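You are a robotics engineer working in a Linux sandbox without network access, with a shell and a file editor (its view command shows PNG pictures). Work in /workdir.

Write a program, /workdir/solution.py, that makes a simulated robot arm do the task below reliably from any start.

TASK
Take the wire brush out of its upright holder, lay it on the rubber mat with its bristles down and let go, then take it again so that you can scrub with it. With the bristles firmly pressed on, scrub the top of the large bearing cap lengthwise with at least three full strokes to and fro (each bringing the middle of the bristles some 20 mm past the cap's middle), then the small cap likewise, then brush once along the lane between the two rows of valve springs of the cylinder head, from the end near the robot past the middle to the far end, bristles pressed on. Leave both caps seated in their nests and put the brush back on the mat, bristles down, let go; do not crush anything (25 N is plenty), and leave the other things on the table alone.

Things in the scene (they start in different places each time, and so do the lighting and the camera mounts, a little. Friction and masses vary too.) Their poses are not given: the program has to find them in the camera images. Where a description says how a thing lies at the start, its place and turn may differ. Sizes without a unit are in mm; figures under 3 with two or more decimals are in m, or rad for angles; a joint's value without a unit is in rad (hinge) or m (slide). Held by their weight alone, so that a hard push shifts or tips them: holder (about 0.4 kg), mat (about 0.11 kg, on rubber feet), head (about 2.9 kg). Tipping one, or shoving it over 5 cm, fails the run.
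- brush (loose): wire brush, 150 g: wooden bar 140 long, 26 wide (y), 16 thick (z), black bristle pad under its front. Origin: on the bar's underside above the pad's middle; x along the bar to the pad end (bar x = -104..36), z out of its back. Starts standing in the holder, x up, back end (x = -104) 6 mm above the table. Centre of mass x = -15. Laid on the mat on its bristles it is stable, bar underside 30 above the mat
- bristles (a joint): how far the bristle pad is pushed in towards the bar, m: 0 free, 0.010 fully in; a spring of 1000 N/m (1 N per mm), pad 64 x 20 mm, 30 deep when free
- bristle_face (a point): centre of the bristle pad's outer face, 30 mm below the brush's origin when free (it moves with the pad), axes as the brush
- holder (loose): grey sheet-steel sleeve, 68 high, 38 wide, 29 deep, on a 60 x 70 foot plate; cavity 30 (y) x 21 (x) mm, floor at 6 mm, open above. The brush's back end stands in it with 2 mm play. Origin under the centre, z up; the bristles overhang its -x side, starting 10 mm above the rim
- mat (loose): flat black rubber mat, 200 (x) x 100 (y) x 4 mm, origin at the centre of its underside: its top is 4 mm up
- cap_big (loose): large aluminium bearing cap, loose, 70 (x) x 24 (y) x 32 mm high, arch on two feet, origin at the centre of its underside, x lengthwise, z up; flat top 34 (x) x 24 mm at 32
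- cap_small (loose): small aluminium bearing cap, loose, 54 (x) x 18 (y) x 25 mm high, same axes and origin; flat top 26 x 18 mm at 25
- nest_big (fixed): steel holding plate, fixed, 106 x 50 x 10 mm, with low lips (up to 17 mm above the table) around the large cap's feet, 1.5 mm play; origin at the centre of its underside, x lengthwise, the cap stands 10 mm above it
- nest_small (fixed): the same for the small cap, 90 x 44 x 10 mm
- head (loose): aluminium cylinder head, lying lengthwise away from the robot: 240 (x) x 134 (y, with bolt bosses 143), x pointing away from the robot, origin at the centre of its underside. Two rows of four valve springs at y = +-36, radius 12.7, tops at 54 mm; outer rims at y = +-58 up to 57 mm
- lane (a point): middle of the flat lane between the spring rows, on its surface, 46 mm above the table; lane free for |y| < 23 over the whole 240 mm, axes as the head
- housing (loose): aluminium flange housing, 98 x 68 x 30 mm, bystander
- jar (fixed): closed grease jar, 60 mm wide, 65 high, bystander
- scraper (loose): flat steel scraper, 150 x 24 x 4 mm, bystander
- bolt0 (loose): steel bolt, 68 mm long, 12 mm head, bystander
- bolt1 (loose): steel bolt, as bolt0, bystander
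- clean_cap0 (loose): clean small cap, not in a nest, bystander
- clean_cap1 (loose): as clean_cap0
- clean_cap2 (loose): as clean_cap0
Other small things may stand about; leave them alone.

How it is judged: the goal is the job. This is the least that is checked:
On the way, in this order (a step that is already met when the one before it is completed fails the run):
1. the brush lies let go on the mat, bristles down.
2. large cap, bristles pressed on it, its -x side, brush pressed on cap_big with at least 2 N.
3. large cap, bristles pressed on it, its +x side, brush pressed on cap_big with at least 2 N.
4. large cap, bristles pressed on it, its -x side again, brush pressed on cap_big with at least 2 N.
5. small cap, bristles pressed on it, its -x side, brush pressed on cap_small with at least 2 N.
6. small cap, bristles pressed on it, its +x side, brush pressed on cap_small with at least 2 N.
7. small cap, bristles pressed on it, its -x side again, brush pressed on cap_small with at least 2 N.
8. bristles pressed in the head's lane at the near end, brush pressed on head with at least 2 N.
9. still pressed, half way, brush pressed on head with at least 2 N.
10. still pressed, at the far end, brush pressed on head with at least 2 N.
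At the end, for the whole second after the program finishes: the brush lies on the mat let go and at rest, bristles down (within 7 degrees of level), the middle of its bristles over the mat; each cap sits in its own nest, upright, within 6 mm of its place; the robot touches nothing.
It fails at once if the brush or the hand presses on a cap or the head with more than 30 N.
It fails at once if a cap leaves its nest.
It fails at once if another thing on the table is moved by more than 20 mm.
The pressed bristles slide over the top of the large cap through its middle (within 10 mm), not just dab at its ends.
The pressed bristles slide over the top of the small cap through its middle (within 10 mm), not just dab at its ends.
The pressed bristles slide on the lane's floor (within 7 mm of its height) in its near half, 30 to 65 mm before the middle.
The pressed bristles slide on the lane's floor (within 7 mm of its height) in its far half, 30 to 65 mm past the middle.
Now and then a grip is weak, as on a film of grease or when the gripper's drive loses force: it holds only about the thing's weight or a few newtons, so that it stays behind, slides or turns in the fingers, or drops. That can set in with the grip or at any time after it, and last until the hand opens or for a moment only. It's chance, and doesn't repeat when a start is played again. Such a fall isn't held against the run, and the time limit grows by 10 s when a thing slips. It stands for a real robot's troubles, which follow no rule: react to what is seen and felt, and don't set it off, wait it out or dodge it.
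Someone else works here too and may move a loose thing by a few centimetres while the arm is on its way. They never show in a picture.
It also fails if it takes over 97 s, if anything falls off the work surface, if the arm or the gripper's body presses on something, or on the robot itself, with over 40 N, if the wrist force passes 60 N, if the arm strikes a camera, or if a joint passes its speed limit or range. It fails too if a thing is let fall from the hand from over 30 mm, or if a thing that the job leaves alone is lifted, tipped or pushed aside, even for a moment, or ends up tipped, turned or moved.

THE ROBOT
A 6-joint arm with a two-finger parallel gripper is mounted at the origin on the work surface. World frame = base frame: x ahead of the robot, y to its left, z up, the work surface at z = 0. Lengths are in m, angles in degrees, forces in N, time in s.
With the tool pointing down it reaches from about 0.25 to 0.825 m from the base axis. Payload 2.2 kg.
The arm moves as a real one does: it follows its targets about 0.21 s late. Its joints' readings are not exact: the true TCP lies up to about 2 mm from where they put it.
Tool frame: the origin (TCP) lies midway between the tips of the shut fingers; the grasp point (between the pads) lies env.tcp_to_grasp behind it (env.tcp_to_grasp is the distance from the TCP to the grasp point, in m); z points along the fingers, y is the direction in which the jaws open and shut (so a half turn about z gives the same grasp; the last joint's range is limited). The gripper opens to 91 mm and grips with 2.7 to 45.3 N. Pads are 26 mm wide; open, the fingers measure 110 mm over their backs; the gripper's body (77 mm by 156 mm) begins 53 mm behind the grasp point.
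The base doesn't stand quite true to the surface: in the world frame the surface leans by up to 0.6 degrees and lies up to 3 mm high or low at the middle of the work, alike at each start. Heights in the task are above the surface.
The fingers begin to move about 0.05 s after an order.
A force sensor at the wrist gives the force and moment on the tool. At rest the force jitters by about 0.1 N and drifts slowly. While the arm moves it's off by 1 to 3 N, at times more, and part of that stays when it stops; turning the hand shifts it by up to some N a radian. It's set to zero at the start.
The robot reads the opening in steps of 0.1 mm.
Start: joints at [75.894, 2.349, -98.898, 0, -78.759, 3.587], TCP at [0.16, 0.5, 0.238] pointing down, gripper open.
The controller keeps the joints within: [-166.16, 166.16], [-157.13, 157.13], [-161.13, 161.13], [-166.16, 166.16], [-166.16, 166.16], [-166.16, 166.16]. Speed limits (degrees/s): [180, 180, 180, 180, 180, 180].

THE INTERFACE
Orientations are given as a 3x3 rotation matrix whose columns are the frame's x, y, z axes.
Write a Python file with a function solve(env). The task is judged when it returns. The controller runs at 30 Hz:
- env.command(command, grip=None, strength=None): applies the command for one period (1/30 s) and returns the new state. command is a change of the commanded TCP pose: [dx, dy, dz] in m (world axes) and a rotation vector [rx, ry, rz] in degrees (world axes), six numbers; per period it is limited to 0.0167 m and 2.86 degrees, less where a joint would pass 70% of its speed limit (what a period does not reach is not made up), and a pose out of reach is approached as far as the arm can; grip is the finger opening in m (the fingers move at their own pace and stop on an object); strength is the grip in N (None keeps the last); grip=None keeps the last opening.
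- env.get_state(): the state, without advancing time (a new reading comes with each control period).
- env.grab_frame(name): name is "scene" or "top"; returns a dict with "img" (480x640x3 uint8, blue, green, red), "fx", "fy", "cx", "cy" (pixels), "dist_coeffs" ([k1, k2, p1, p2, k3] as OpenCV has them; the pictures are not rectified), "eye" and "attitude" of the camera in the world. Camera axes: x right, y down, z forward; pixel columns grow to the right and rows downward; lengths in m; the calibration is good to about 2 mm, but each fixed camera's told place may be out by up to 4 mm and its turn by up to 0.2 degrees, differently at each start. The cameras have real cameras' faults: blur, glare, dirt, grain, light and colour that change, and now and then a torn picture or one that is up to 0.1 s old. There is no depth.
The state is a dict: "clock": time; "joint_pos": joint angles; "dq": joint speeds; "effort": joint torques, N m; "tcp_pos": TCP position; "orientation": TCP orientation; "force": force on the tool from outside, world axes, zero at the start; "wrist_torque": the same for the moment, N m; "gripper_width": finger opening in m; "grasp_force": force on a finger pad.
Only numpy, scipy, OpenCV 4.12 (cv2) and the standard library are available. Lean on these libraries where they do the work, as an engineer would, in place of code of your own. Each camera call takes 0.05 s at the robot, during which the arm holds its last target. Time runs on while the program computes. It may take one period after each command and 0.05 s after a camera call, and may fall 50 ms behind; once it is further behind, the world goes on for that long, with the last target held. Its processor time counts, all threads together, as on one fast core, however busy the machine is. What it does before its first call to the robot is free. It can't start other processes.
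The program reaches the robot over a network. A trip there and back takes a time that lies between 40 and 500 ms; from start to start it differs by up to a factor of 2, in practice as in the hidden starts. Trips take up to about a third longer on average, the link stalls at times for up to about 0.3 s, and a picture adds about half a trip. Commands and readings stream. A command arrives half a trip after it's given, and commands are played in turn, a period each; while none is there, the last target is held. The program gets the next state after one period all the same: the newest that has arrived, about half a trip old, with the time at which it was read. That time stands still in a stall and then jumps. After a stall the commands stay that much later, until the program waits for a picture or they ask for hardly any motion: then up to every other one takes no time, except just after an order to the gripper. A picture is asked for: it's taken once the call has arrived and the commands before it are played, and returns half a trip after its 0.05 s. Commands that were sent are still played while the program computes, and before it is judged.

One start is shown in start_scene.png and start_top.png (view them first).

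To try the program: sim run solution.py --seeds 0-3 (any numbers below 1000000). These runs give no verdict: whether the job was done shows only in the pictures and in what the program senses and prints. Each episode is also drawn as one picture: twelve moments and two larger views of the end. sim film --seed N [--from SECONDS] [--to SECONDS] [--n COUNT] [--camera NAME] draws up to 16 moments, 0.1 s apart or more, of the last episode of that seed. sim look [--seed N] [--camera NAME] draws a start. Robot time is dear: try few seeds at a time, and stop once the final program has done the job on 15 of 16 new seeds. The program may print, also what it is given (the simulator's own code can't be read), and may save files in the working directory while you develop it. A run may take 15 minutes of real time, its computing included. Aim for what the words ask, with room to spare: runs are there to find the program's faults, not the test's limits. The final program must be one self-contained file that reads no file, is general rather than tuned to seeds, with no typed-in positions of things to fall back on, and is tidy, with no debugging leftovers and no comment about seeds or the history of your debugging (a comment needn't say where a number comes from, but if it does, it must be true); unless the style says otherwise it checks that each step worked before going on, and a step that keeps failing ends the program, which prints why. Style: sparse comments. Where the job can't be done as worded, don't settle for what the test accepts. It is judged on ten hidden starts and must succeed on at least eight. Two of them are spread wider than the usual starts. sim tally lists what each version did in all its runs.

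View /workdir/start_scene.png

View /workdir/start_top.png

```bash
cd /workdir; ls -la; sim --help; sim run --help; sim look --help; sim film --help; nproc; python3 -c "import cv2,scipy,numpy;print(cv2.__version__,scipy.__version__,numpy.__version__)"
```

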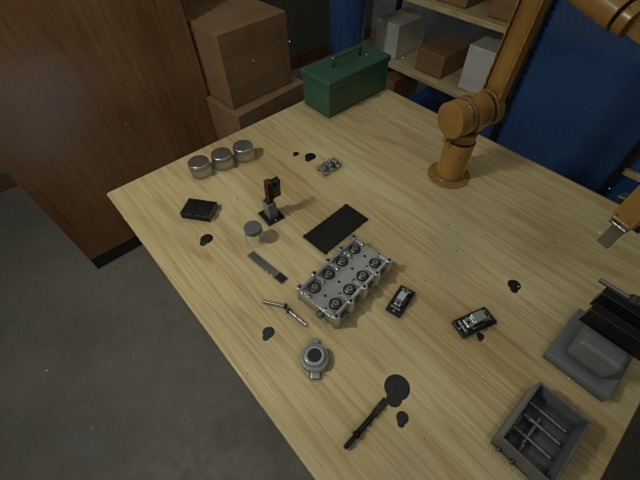

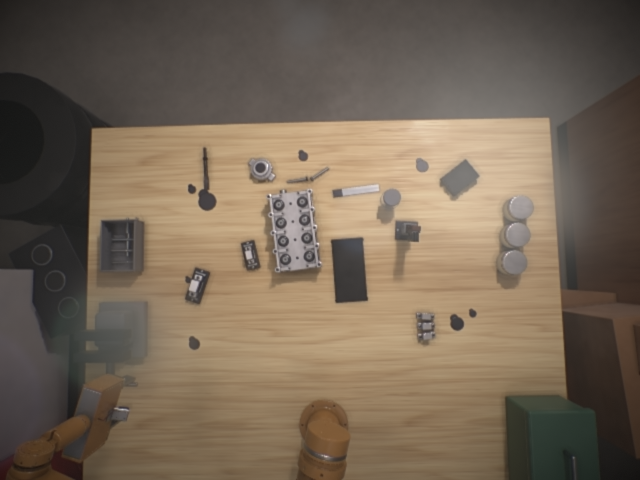

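```text
total 620
drwxr-xr-x  3 agent agent   4096 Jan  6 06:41 .
drwxr-xr-x 23 root  root    4096 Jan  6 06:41 ..
drwxr-xr-x  2 agent agent   4096 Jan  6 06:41 pics
-rw-r--r--  1 agent agent 368104 Jan  1  1970 start_scene.png
-rw-r--r--  1 agent agent 251050 Jan  1  1970 start_top.png
usage: sim [-h] {run,look,film,tally} ...

positional arguments:
  {run,look,film,tally}

options:
  -h, --help            show this help message and exit
usage: sim run [-h] [--seeds SEEDS] [--film] program

positional arguments:
  program

options:
  -h, --help     show this help message and exit
  --seeds SEEDS
  --film
usage: sim look [-h] [--seed SEED] [--camera CAMERA]

options:
  -h, --help       show this help message and exit
  --seed SEED
  --camera CAMERA
usage: sim film [-h] [--seed SEED] [--from START] [--to STOP] [--n N]
                [--camera CAMERA]

options:
  -h, --help       show this help message and exit
  --seed SEED
  --from START
  --to STOP
  --n N
  --camera CAMERA
4
4.12.0 1.16.1 2.3.5
```

```bash
cd /workdir; mkdir -p data; cat > grab.py <<'E'
import pickle,time,numpy as np,os
def solve(env):
    s=env.get_state(); print(s, env.tcp_to_grasp, [a for a in dir(env) if not a.startswith('_')])
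    out=[]
    for i in range(4):
        for n in ('top','scene'):
            f=env.grab_frame(n); f['name']=n; out.append(f); print(env.get_state()['clock'],end=' ')
    print({k:v for k,v in out[0].items() if k!='img'});print({k:v for k,v in out[1].items() if k!='img'})
    k=len(os.listdir('/workdir/data'))
    pickle.dump(out,open('/workdir/data/g%d_%d.pkl'%(k,int(abs(out[0]['eye'][0])*1e6)),'wb'))
E
time sim run grab.py --seeds 0-3; ls data pics; sim look --seed 4; sim tally
```

```text
seed 0: ran (2.83 s)
  peaks (forces smoothed over 0.04 s; joint_speed as a share of its limit): {'wrist_N': 0.02, 'joint_speed': 0.0}
  printed:
    {'clock': 0.0, 'joint_pos': array([ 7.58943606e+01,  2.38531766e+00, -9.89528099e+01,  7.96097538e-03,
           -7.87580331e+01,  3.58655899e+00]), 'dq': array([ 0.0759538 , -0.03576026, -0.15324559, -0.03926548, -0.11589546,
            0.00299979]), 'effort': array([-8.28661402e-02, -1.99556570e+01,  1.72062979e+01, -4.93537931e-01,
           -3.91630988e-02,  6.16793028e-03]), 'tcp_pos': array([0.15940791, 0.49978325, 0.2376407 ]), 'orientation': array([[ 3.03928801e-01,  9.52694595e-01, -5.41193654e-04],
           [ 9.52693261e-01, -3.03929281e-01, -1.59450006e-03],
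           [-1.68355619e-03, -3.09770550e-05, -9.99998582e-01]]), 'force': array([0., 0., 0.]), 'wrist_torque': array([-3.56565550e-05, -5.01699120e-04,  3.03483015e-04]), 'grasp_force': 0.0, 'gripper_width': 0.091271} 0.0115 ['IKError', 'command', 'get_state', 'grab_frame', 'tcp_to_grasp']
    0.15 0.375 0.5417 0.7167 0.9 1.0917 1.3 1.4833 {'fx': 392.82, 'fy': 392.22, 'cx': 321.86, 'cy': 243.25, 'dist_coeffs': array([-0.05363,  0.0599 ,  0.00045,  0.00134, -0.0205 ]), 'eye': array([ 0.45601805, -0.02132515,  1.22789781]), 'attitude': array([[-0.00593209, -0.99481141,  0.1015631 ],
           [-0.99996103,  0.00656538,  0.00590226],
           [-0.00653844, -0.10152413, -0.99481159]]), 'name': 'top'}
    {'fx': 348.11999999999995, 'fy': 348.11999999999995, 'cx': 328.35999999999996, 'cy': 240.66, 'dist_coeffs': array([0., 0., 0., 0., 0.]), 'eye': array([0.95176152, 0.42464577, 0.87261143]), 'attitude': array([[-0.74794025,  0.52801765, -0.40222225],
           [ 0.6635645 ,  0.60972893, -0.4334891 ],
           [ 0.01635664, -0.59112435, -0.80641457]]), 'name': 'scene'}
seed 1: ran (2.64 s)
  peaks (forces smoothed over 0.04 s; joint_speed as a share of its limit): {'wrist_N': 0.02, 'joint_speed': 0.0}
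  printed:
    {'clock': 0.0, 'joint_pos': array([ 7.58944420e+01,  2.38539228e+00, -9.89529234e+01,  7.87993039e-03,
           -7.87580101e+01,  3.58677435e+00]), 'dq': array([-0.01072862,  0.0253448 , -0.13475772,  0.00768708,  0.12531466,
            0.1123731 ]), 'effort': array([-7.94285504e-02, -1.99764441e+01,  1.72141436e+01, -4.91183770e-01,
           -2.16459066e-02,  1.45890850e-02]), 'tcp_pos': array([0.15940744, 0.49978272, 0.23763908]), 'orientation': array([[ 3.03930764e-01,  9.52693969e-01, -5.40548391e-04],
           [ 9.52692630e-01, -3.03931243e-01, -1.59763474e-03],
           [-1.68634653e-03, -2.94061202e-05, -9.99998578e-01]]), 'force': array([0., 0., 0.]), 'wrist_torque': array([0.00581498, 0.00387643, 0.00219115]), 'grasp_force': 0.0, 'gripper_width': 0.091271} 0.0115 ['IKError', 'command', 'get_state', 'grab_frame', 'tcp_to_grasp']
    0.125 0.3 0.475 0.6333 0.8083 0.975 1.1333 1.3 {'fx': 392.82, 'fy': 392.22, 'cx': 321.86, 'cy': 243.25, 'dist_coeffs': array([-0.05363,  0.0599 ,  0.00045,  0.00134, -0.0205 ]), 'eye': array([ 0.44111691, -0.01170583,  1.25071642]), 'attitude': array([[-0.02017105, -0.99364469,  0.11074007],
           [-0.99974267,  0.02119572,  0.00808334],
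           [-0.01037919, -0.11054852, -0.99381653]]), 'name': 'top'}
    {'fx': 348.11999999999995, 'fy': 348.11999999999995, 'cx': 328.35999999999996, 'cy': 240.66, 'dist_coeffs': array([0., 0., 0., 0., 0.]), 'eye': array([0.95347849, 0.40296665, 0.8359513 ]), 'attitude': array([[-0.71948522,  0.55279512, -0.42042664],
           [ 0.6943462 ,  0.58559878, -0.41827912],
           [ 0.01497867, -0.59286729, -0.80516086]]), 'name': 'scene'}
seed 2: ran (2.78 s)
  peaks (forces smoothed over 0.04 s; joint_speed as a share of its limit): {'wrist_N': 0.02, 'joint_speed': 0.0}
  printed:
    {'clock': 0.0, 'joint_pos': array([ 7.58945516e+01,  2.38539506e+00, -9.89528711e+01,  7.95338272e-03,
           -7.87580987e+01,  3.58683967e+00]), 'dq': array([-0.02636019, -0.05291737,  0.05199501,  0.05813056,  0.06457687,
           -0.08917063]), 'effort': array([-8.28091929e-02, -1.99904174e+01,  1.72056784e+01, -4.93853948e-01,
           -3.77247023e-02, -1.15917494e-02]), 'tcp_pos': array([0.15940609, 0.49978301, 0.23763946]), 'orientation': array([[ 3.03930265e-01,  9.52694127e-01, -5.41930745e-04],
           [ 9.52692788e-01, -3.03930747e-01, -1.59798952e-03],
           [-1.68710465e-03, -3.06161335e-05, -9.99998576e-01]]), 'force': array([0., 0., 0.]), 'wrist_torque': array([-8.92665110e-05,  8.44789272e-04,  6.37050058e-04]), 'grasp_force': 0.0, 'gripper_width': 0.091271} 0.0115 ['IKError', 'command', 'get_state', 'grab_frame', 'tcp_to_grasp']
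    0.225 0.4 0.5833 0.7667 0.925 1.1083 1.2833 1.45 {'fx': 392.82, 'fy': 392.22, 'cx': 321.86, 'cy': 243.25, 'dist_coeffs': array([-0.05363,  0.0599 ,  0.00045,  0.00134, -0.0205 ]), 'eye': array([0.45081108, 0.00617869, 1.25389146]), 'attitude': array([[ 0.01499729, -0.99431513,  0.10541589],
           [-0.99972404, -0.01681775, -0.01640164],
           [ 0.01808125, -0.10514082, -0.99429295]]), 'name': 'top'}
    {'fx': 348.11999999999995, 'fy': 348.11999999999995, 'cx': 328.35999999999996, 'cy': 240.66, 'dist_coeffs': array([0., 0., 0., 0., 0.]), 'eye': array([0.97163976, 0.42929837, 0.86028868]), 'attitude': array([[-0.73984741,  0.53728854, -0.40490349],
           [ 0.67275111,  0.58579222, -0.45194405],
           [-0.00563504, -0.60676891, -0.79485831]]), 'name': 'scene'}
seed 3: ran (2.63 s)
  peaks (forces smoothed over 0.04 s; joint_speed as a share of its limit): {'wrist_N': 0.02, 'joint_speed': 0.0}
  printed:
    {'clock': 0.0, 'joint_pos': array([ 7.58944726e+01,  2.38538041e+00, -9.89529524e+01,  7.94412988e-03,
           -7.87579005e+01,  3.58673145e+00]), 'dq': array([-0.04700342,  0.06587804, -0.01399897,  0.08308275, -0.03613936,
           -0.05973407]), 'effort': array([-9.60768904e-02, -2.00138940e+01,  1.72021071e+01, -4.76069428e-01,
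           -3.02442564e-02, -2.44621444e-03]), 'tcp_pos': array([0.15940694, 0.49978324, 0.23763888]), 'orientation': array([[ 3.03929750e-01,  9.52694292e-01, -5.41219927e-04],
           [ 9.52692956e-01, -3.03930231e-01, -1.59580159e-03],
           [-1.68480417e-03, -3.06048323e-05, -9.99998580e-01]]), 'force': array([0., 0., 0.]), 'wrist_torque': array([-0.00457781,  0.00071701,  0.00348978]), 'grasp_force': 0.0, 'gripper_width': 0.091271} 0.0115 ['IKError', 'command', 'get_state', 'grab_frame', 'tcp_to_grasp']
    0.1333 0.3 0.4667 0.625 0.7833 0.9667 1.125 1.2833 {'fx': 392.82, 'fy': 392.22, 'cx': 321.86, 'cy': 243.25, 'dist_coeffs': array([-0.05363,  0.0599 ,  0.00045,  0.00134, -0.0205 ]), 'eye': array([ 0.46408056, -0.01075471,  1.25499944]), 'attitude': array([[ 0.02320692, -0.99683703,  0.0760091 ],
           [-0.99956499, -0.02175174,  0.01991714],
           [-0.01820081, -0.07643825, -0.99690818]]), 'name': 'top'}
    {'fx': 348.11999999999995, 'fy': 348.11999999999995, 'cx': 328.35999999999996, 'cy': 240.66, 'dist_coeffs': array([0., 0., 0., 0., 0.]), 'eye': array([0.97021898, 0.41339667, 0.86128837]), 'attitude': array([[-0.73532958,  0.54112638, -0.4080106 ],
           [ 0.67769114,  0.59157067, -0.4367824 ],
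           [ 0.00501263, -0.59768419, -0.80171596]]), 'name': 'scene'}
4 run
data:
g0_441116.pkl
g1_464080.pkl
g2_450811.pkl
g3_456018.pkl

pics:
picture: /workdir/pics/look_1.png
version 1, grab.py: 4 runs, on seeds 0-3; peak wrist force 0 N, highest fall 0 mm, largest shift of a thing to be left alone 0 mm
The program as it stands hasn't run.

real	0m9.765s
user	0m0.017s
sys	0m0.012s
```

```bash
cd /workdir; cat > v.py <<'E'
import pickle,glob,cv2,numpy as np,sys
fs=sorted(glob.glob('data/g*.pkl'))
T=[];S=[]
for f in fs:
    d=pickle.load(open(f,'rb'))
    T.append(cv2.resize(d[0]['img'][120:370,150:490],None,fx=2.8,fy=2.8,interpolation=cv2.INTER_CUBIC))
    S.append(cv2.resize(d[1]['img'][140:390,180:520],None,fx=2.8,fy=2.8,interpolation=cv2.INTER_CUBIC))
cv2.imwrite('t.png',np.vstack([np.hstack(T[:2]),np.hstack(T[2:4])]))
cv2.imwrite('s.png',np.vstack([np.hstack(S[:2]),np.hstack(S[2:4])]))
E
python3 v.py
```

View /workdir/t.png

View /workdir/s.png

View /workdir/pics/look_1.png

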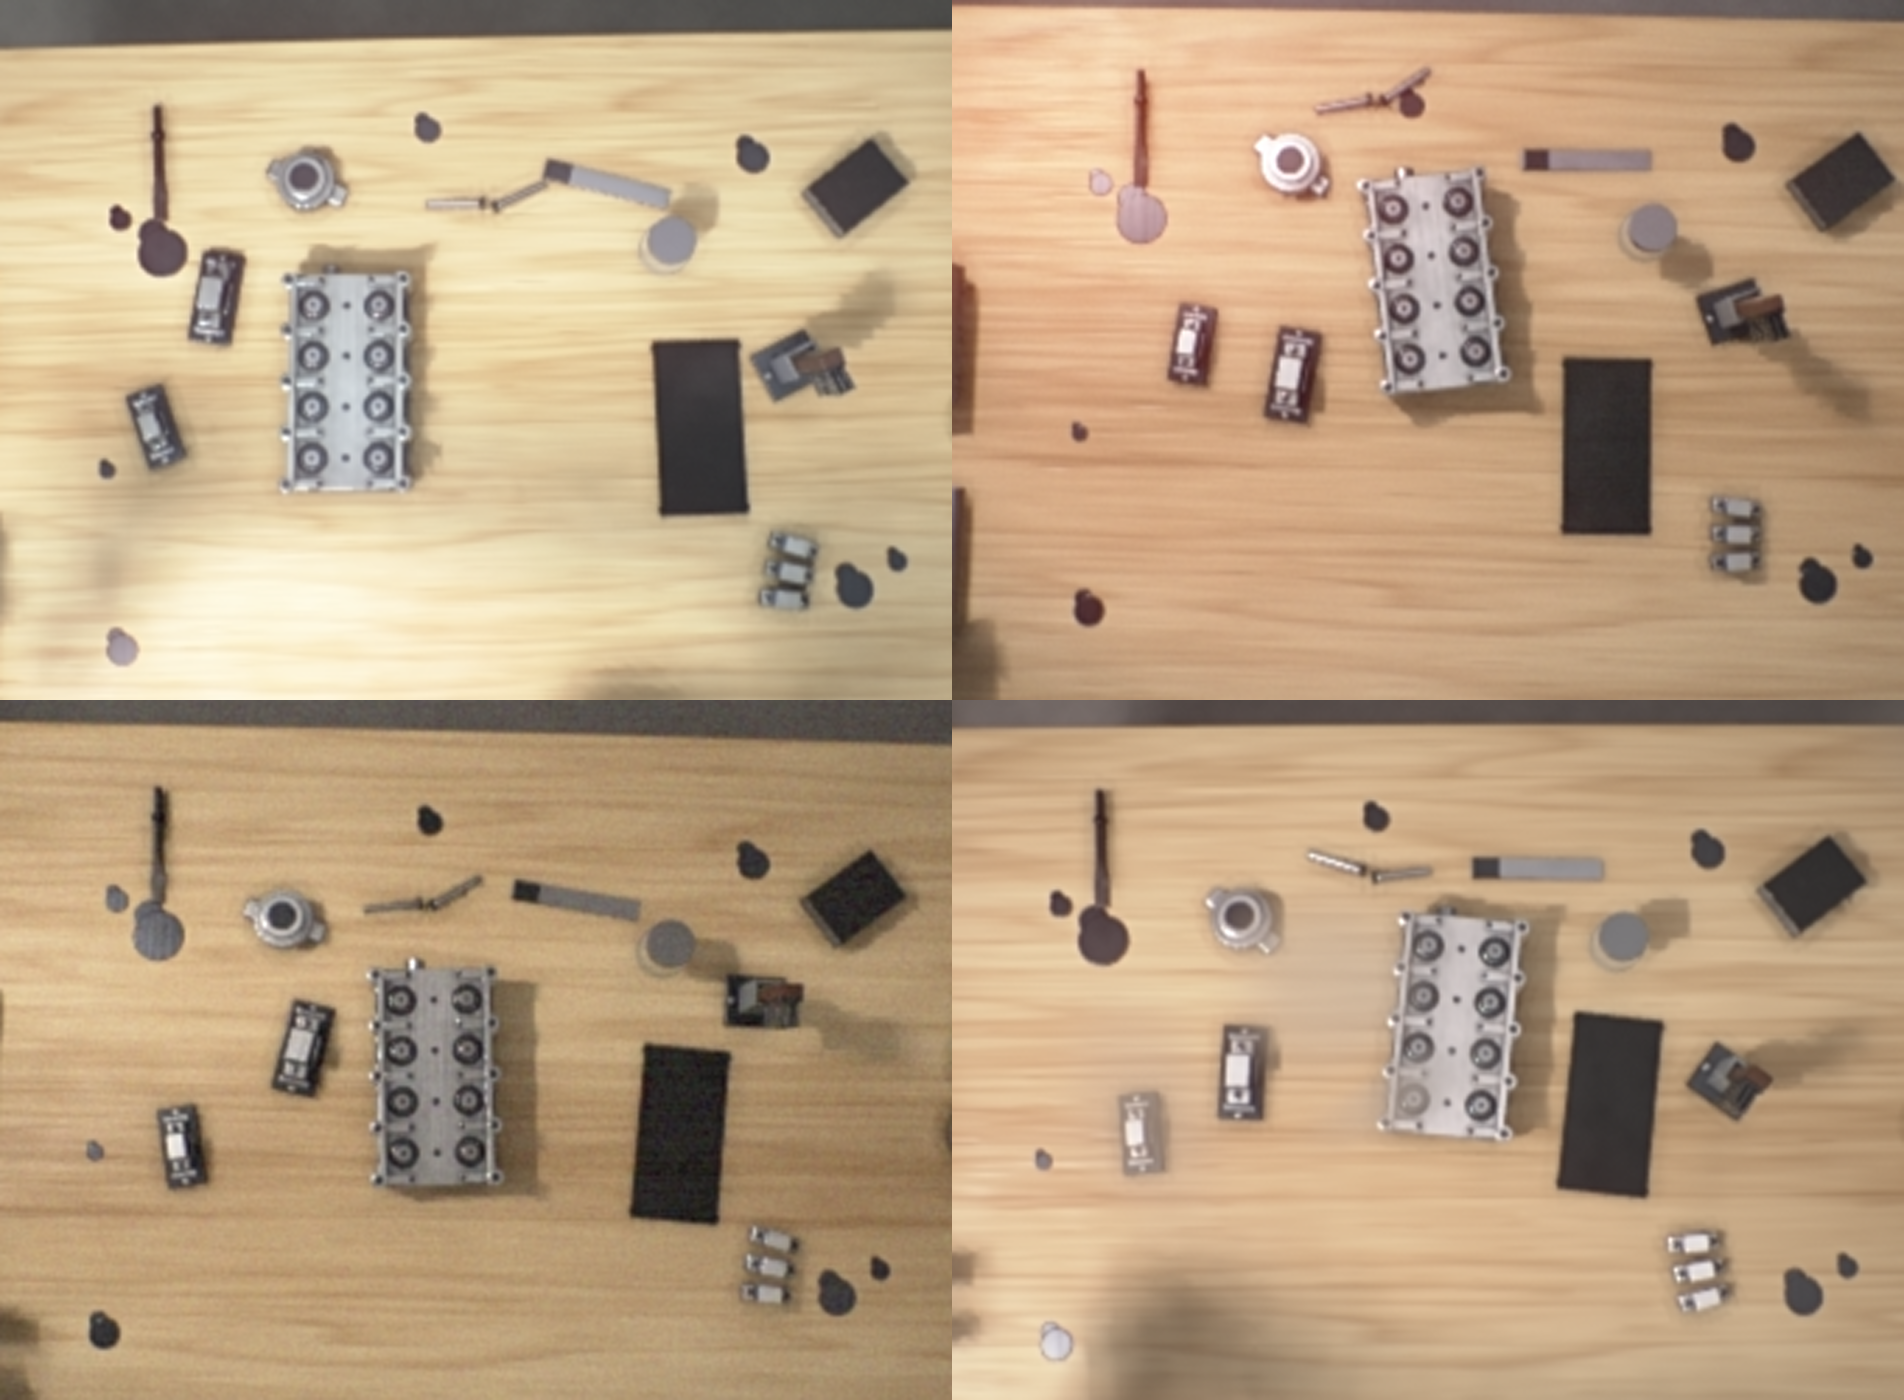

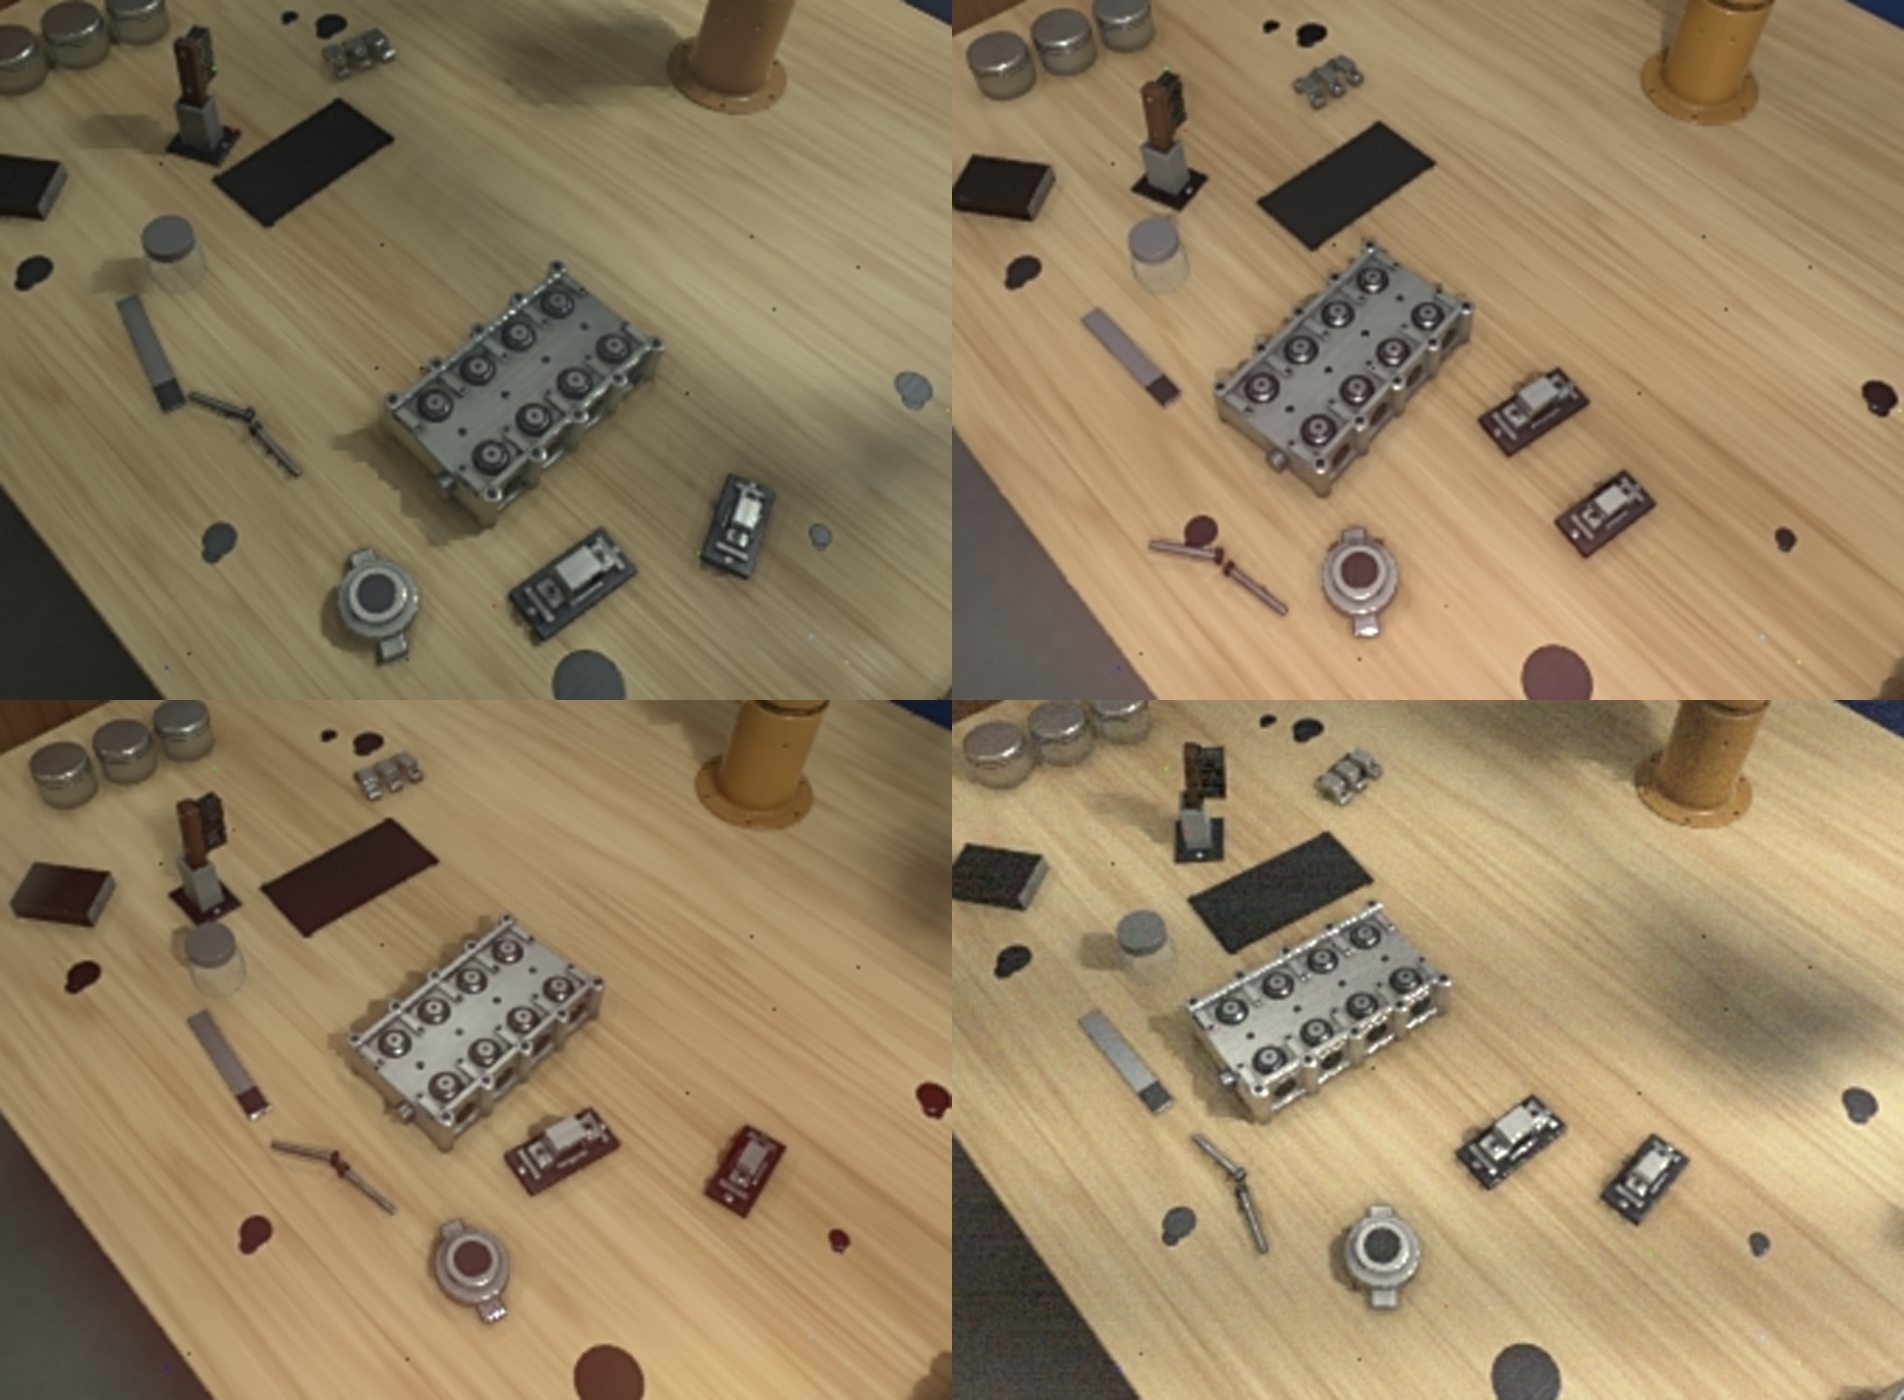

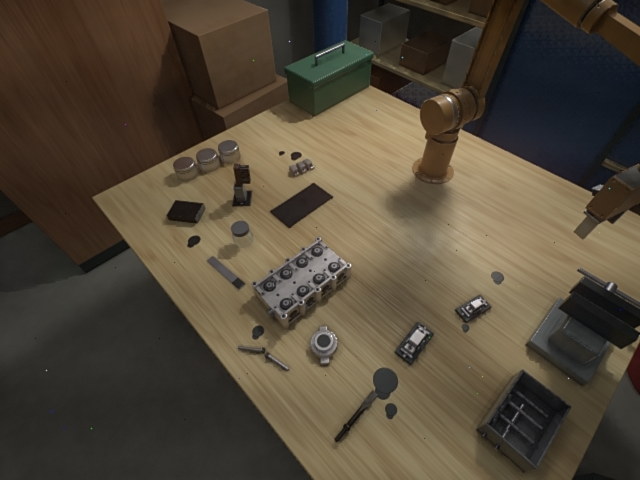

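```bash
cd /workdir; cat > wig.py <<'E'
import pickle,numpy as np
from scipy.spatial.transform import Rotation as Ro
def solve(env):
    log=[];fr=[]
    s=env.get_state(); P=s['tcp_pos'].copy(); R=s['orientation'].copy()
    def go(p,r,T,grip=None):
        nonlocal P,R
        n=int(T*30); p=np.array(p); rv=Ro.from_matrix(r@R.T).as_rotvec(degrees=True); d=p-P
        u=np.linspace(0,1,n+1); u=u*u*(3-2*u)
        for k in np.diff(u):
            P=P+d*k; R=Ro.from_rotvec(rv*k,degrees=True).as_matrix()@R
            s=env.command(np.r_[d*k,rv*k],grip=grip); log.append((P.copy(),R.copy(),s))
        for k in range(20):
            s=env.command(np.zeros(6)); log.append((P.copy(),R.copy(),s))
        fr.append((s,env.grab_frame('top'),env.grab_frame('scene')))
    D=np.diag([-1.,1,-1]) if (R[:,1]@[0,1,0])>0 else np.diag([1.,-1,-1])
    E=lambda z,y,x=0:Ro.from_euler('ZYX',[z,y,x],degrees=True).as_matrix()@D
    go([.42,.2,.2],E(20,0),1.8)
    go([.4,-.1,.15],E(0,0),1.6,.026)
    go([.5,-.28,.25],E(0,45),1.6,.06)
    go([.45,-.15,.2],E(0,-30),2)
    go([.5,.1,.2],E(-50,0,20),2)
    pickle.dump((log,fr),open('/workdir/wig.pkl','wb'))
E
sim run wig.py --seeds 5
sed -i 's/range(4)/range(2)/; /print(/d' grab.py; cat > grab.py <<'E'
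import pickle,os
def solve(env):
    out=[dict(env.grab_frame(n),name=n) for i in range(2) for n in ('top','scene')]
    pickle.dump(out,open('/workdir/data/h_%d.pkl'%(int(abs(out[0]['eye'][0])*1e6)),'wb'))
E
sim run grab.py --seeds 6-21 | grep -c ran
```

```text
seed 5: ran (15.62 s)
  peaks (forces smoothed over 0.04 s; joint_speed as a share of its limit): {'wrist_N': 0.8, 'joint_speed': 0.34}
seed 5 drawn, picture: /workdir/pics/film_5_5.png
1 run
16
```

```bash
cd /workdir; cat > kin.py <<'E'
import pickle,numpy as np,cv2
from scipy.spatial.transform import Rotation as Ro
from scipy.optimize import least_squares
np.set_printoptions(precision=4,suppress=True,linewidth=170)
log,fr=pickle.load(open('wig.pkl','rb'))
q=np.array([l[2]['joint_pos'] for l in log]);p=np.array([l[2]['tcp_pos'] for l in log]);R=np.array([l[2]['orientation'] for l in log])
for s,_,_ in fr: print(s['joint_pos'],s['tcp_pos'],s['force'],s['wrist_torque'],s['gripper_width'])
import itertools
best=[]
for ax4,ax6 in itertools.product('xz','xz'):
  for sg in itertools.product([1,-1],repeat=5):
    Q=q*np.r_[1,sg]
    r=Ro.from_euler('Z',Q[:,:1],degrees=True)
    for a,i in zip(['Y','Y',ax4.upper(),'Y',ax6.upper()],range(1,6)): r=r*Ro.from_euler(a,Q[:,i:i+1],degrees=True)
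    e=r.inv()*Ro.from_matrix(R); best.append(((e*e[0].inv()).magnitude().max(),ax4,ax6,sg,e[0].as_matrix()))
best.sort(key=lambda b:b[0]);print(best[0],best[1][:4])
_,ax4,ax6,sg,_=best[0];Q=q*np.r_[1,sg]
rs=[Ro.from_euler('Z',Q[:,:1],degrees=True)]
for a,i in zip(['Y','Y',ax4.upper(),'Y',ax6.upper()],range(1,6)): rs.append(rs[-1]*Ro.from_euler(a,Q[:,i:i+1],degrees=True))
M=[r.as_matrix() for r in rs]
A=np.concatenate([M[0],M[1][:,:,[0,2]],M[2][:,:,[0,2]],M[3][:,:,[0,1]],M[4][:,:,[0]],M[5]],2).reshape(-1,13)
x=np.linalg.lstsq(A,p.ravel(),rcond=None)[0];print(x,np.abs(A@x-p.ravel()).max())
import matplotlib;matplotlib.use('Agg');import matplotlib.pyplot as plt
f,a=plt.subplots(4,figsize=(16,12));P=np.array([l[0] for l in log])
a[0].plot(P,'--');a[0].plot(p);a[1].plot([l[2]['force'] for l in log]);a[2].plot([l[2]['wrist_torque'] for l in log]);a[3].plot(np.diff([l[2]['clock'] for l in log]));plt.savefig('k.png')
E
python3 kin.py; python3 - <<'E'
import pickle,cv2,numpy as np
log,fr=pickle.load(open('/workdir/wig.pkl','rb'))
cv2.imwrite('/workdir/t.png',np.vstack([np.hstack([f[k]['img'] for f in fr[1:4]]) for k in (1,2)]))
for i in range(0,len(log),1):
    if i%1==0 and 40<i<80: print(i,log[i][0].round(4),log[i][2]['tcp_pos'].round(4),round(log[i][2]['clock'],3),log[i][2]['force'].round(2))
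E
```

View /workdir/t.png

View /workdir/pics/film_5_5.png

```text
[  29.6889   -5.3293 -110.7284    0.0078  -74.5532    9.5475] [0.4186 0.2009 0.2006] [ 0.0622 -0.4841 -0.0173] [-0.0195 -0.0224 -0.0045] 0.091271
[  -9.3574  -10.9734 -121.4897    0.0076  -69.3586   -9.408 ] [ 0.4004 -0.0992  0.1511] [ 0.2832  0.1772 -0.043 ] [-0.0149 -0.0367 -0.0088] 0.026001
[ -19.0814   40.2666  -60.359   -15.7325 -121.6366  -22.1969] [ 0.5    -0.2794  0.2507] [ 0.5117 -0.0434 -0.4743] [-0.0316 -0.5129 -0.0165] 0.060027
[ -21.1425  -24.7446 -129.59     14.0909  -47.729   -28.1102] [ 0.4504 -0.1499  0.2011] [ 0.1178 -0.1308  0.1066] [-0.0252  0.2962 -0.0043] 0.060027
[   9.0107  -10.9933 -116.8388   11.9467  -57.3374   54.0411] [0.5    0.1    0.2006] [ 0.2436 -0.7044 -0.0883] [-0.1944  0.1521 -0.0235] 0.060027
(np.float64(8.716461922480332e-16), 'z', 'z', (1, -1, 1, -1, 1), array([[-1.,  0.,  0.],
       [-0., -1., -0.],
       [ 0., -0.,  1.]])) (np.float64(0.38833667910531106), 'x', 'z', (1, -1, 1, -1, 1))
[-0.      0.0109  0.2488 -0.      0.3915  0.      0.5179 -0.     -0.0437  0.     -0.     -0.      0.3006] 1.3877787807814457e-15
41 [0.3871 0.2378 0.2048] [0.2885 0.3541 0.2208] 1.358 [ 0.5   0.22 -0.72]
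42 [0.392  0.2323 0.204 ] [0.2956 0.346  0.2198] 1.392 [ 0.66 -1.43  0.23]
43 [0.3965 0.227  0.2034] [0.3027 0.3379 0.2187] 1.425 [ 0.41 -1.03  0.21]
44 [0.4007 0.2222 0.2028] [0.3097 0.3298 0.2177] 1.458 [ 1.32 -0.62  0.04]
45 [0.4045 0.2178 0.2022] [0.3167 0.3217 0.2167] 1.492 [ 0.04 -0.38  0.32]
46 [0.408  0.2138 0.2017] [0.3236 0.3137 0.2157] 1.525 [ 0.14 -0.5  -0.66]
47 [0.4111 0.2103 0.2013] [0.3304 0.3059 0.2147] 1.558 [ 1.15  0.06 -0.91]
48 [0.4137 0.2072 0.2009] [0.337  0.2981 0.2137] 1.592 [ 0.51  0.91 -0.21]
49 [0.4159 0.2047 0.2006] [0.3419 0.2924 0.2131] 1.617 [ 0.89  1.52 -1.  ]
50 [0.4177 0.2027 0.2003] [0.3484 0.2849 0.2125] 1.65 [ 0.6   1.07 -0.42]
51 [0.419  0.2012 0.2002] [0.3531 0.2794 0.2123] 1.675 [ 0.87  0.56 -0.52]
52 [0.4197 0.2003 0.2   ] [0.3623 0.2688 0.212 ] 1.725 [ 0.63 -0.64  0.8 ]
53 [0.42 0.2  0.2 ] [0.3666 0.2636 0.2116] 1.75 [-0.18 -0.72  1.57]
54 [0.42 0.2  0.2 ] [0.3733 0.2551 0.2104] 1.792 [-0.4  -1.96  0.09]
55 [0.42 0.2  0.2 ] [0.377  0.2502 0.2095] 1.817 [ 0.44 -0.73  0.23]
56 [0.42 0.2  0.2 ] [0.3828 0.2423 0.2078] 1.858 [ 0.56 -0.17  0.09]
57 [0.42 0.2  0.2 ] [0.387  0.2362 0.2064] 1.892 [ 0.16 -0.46  0.07]
58 [0.42 0.2  0.2 ] [0.3908 0.2305 0.2048] 1.925 [ 0.49 -0.01 -0.08]
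59 [0.42 0.2  0.2 ] [0.3934 0.2265 0.2037] 1.95 [ 0.22 -0.42  0.37]
60 [0.42 0.2  0.2 ] [0.3966 0.2214 0.2022] 1.983 [ 0.06 -0.69  0.3 ]
61 [0.42 0.2  0.2 ] [0.3966 0.2214 0.2022] 1.983 [ 0.06 -0.69  0.3 ]
62 [0.42 0.2  0.2 ] [0.4035 0.2123 0.2004] 2.058 [ 1.13 -0.47  0.38]
63 [0.42 0.2  0.2 ] [0.4055 0.21   0.2001] 2.083 [ 1.28 -0.15  0.53]
64 [0.42 0.2  0.2 ] [0.4087 0.2069 0.2   ] 2.125 [ 0.81 -0.23  0.26]
65 [0.42 0.2  0.2 ] [0.411  0.2051 0.2001] 2.158 [ 0.65 -0.45  0.3 ]
66 [0.42 0.2  0.2 ] [0.4129 0.2037 0.2002] 2.192 [ 0.47 -0.26  0.03]
67 [0.42 0.2  0.2 ] [0.4145 0.2028 0.2003] 2.225 [ 0.63 -0.18  0.19]
68 [0.42 0.2  0.2 ] [0.4157 0.2021 0.2004] 2.258 [ 0.08 -0.31 -0.05]
69 [0.42 0.2  0.2 ] [0.4166 0.2016 0.2005] 2.292 [ 0.3  -0.15  0.26]
70 [0.42 0.2  0.2 ] [0.4173 0.2013 0.2005] 2.325 [ 0.13 -0.38 -0.05]
71 [0.42 0.2  0.2 ] [0.4179 0.2011 0.2005] 2.358 [-0.   -0.16  0.12]
72 [0.42 0.2  0.2 ] [0.4183 0.201  0.2006] 2.392 [ 0.01 -0.35  0.14]
73 [0.42 0.2  0.2 ] [0.4186 0.2009 0.2006] 2.425 [ 0.06 -0.48 -0.02]
74 [0.42   0.1996 0.1999] [0.4199 0.2006 0.2008] 2.842 [ 0.16 -0.18  0.02]
75 [0.4199 0.1985 0.1997] [0.4199 0.2006 0.2008] 2.867 [ 0.1  -0.13  0.03]
76 [0.4198 0.1966 0.1994] [0.42   0.2006 0.2008] 2.9 [ 0.19 -0.13  0.05]
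77 [0.4196 0.1941 0.199 ] [0.42   0.2005 0.2008] 2.942 [ 0.17 -0.08  0.01]
78 [0.4194 0.1909 0.1985] [0.42   0.2005 0.2008] 2.975 [ 0.29 -0.17  0.05]
79 [0.4191 0.1871 0.1979] [0.4201 0.2004 0.2008] 3.008 [ 0.22 -0.15 -0.04]
Traceback (most recent call last):
  File "/workdir/kin.py", line 23, in <module>
    import matplotlib;matplotlib.use('Agg');import matplotlib.pyplot as plt
    ^^^^^^^^^^^^^^^^^
ModuleNotFoundError: No module named 'matplotlib'
```

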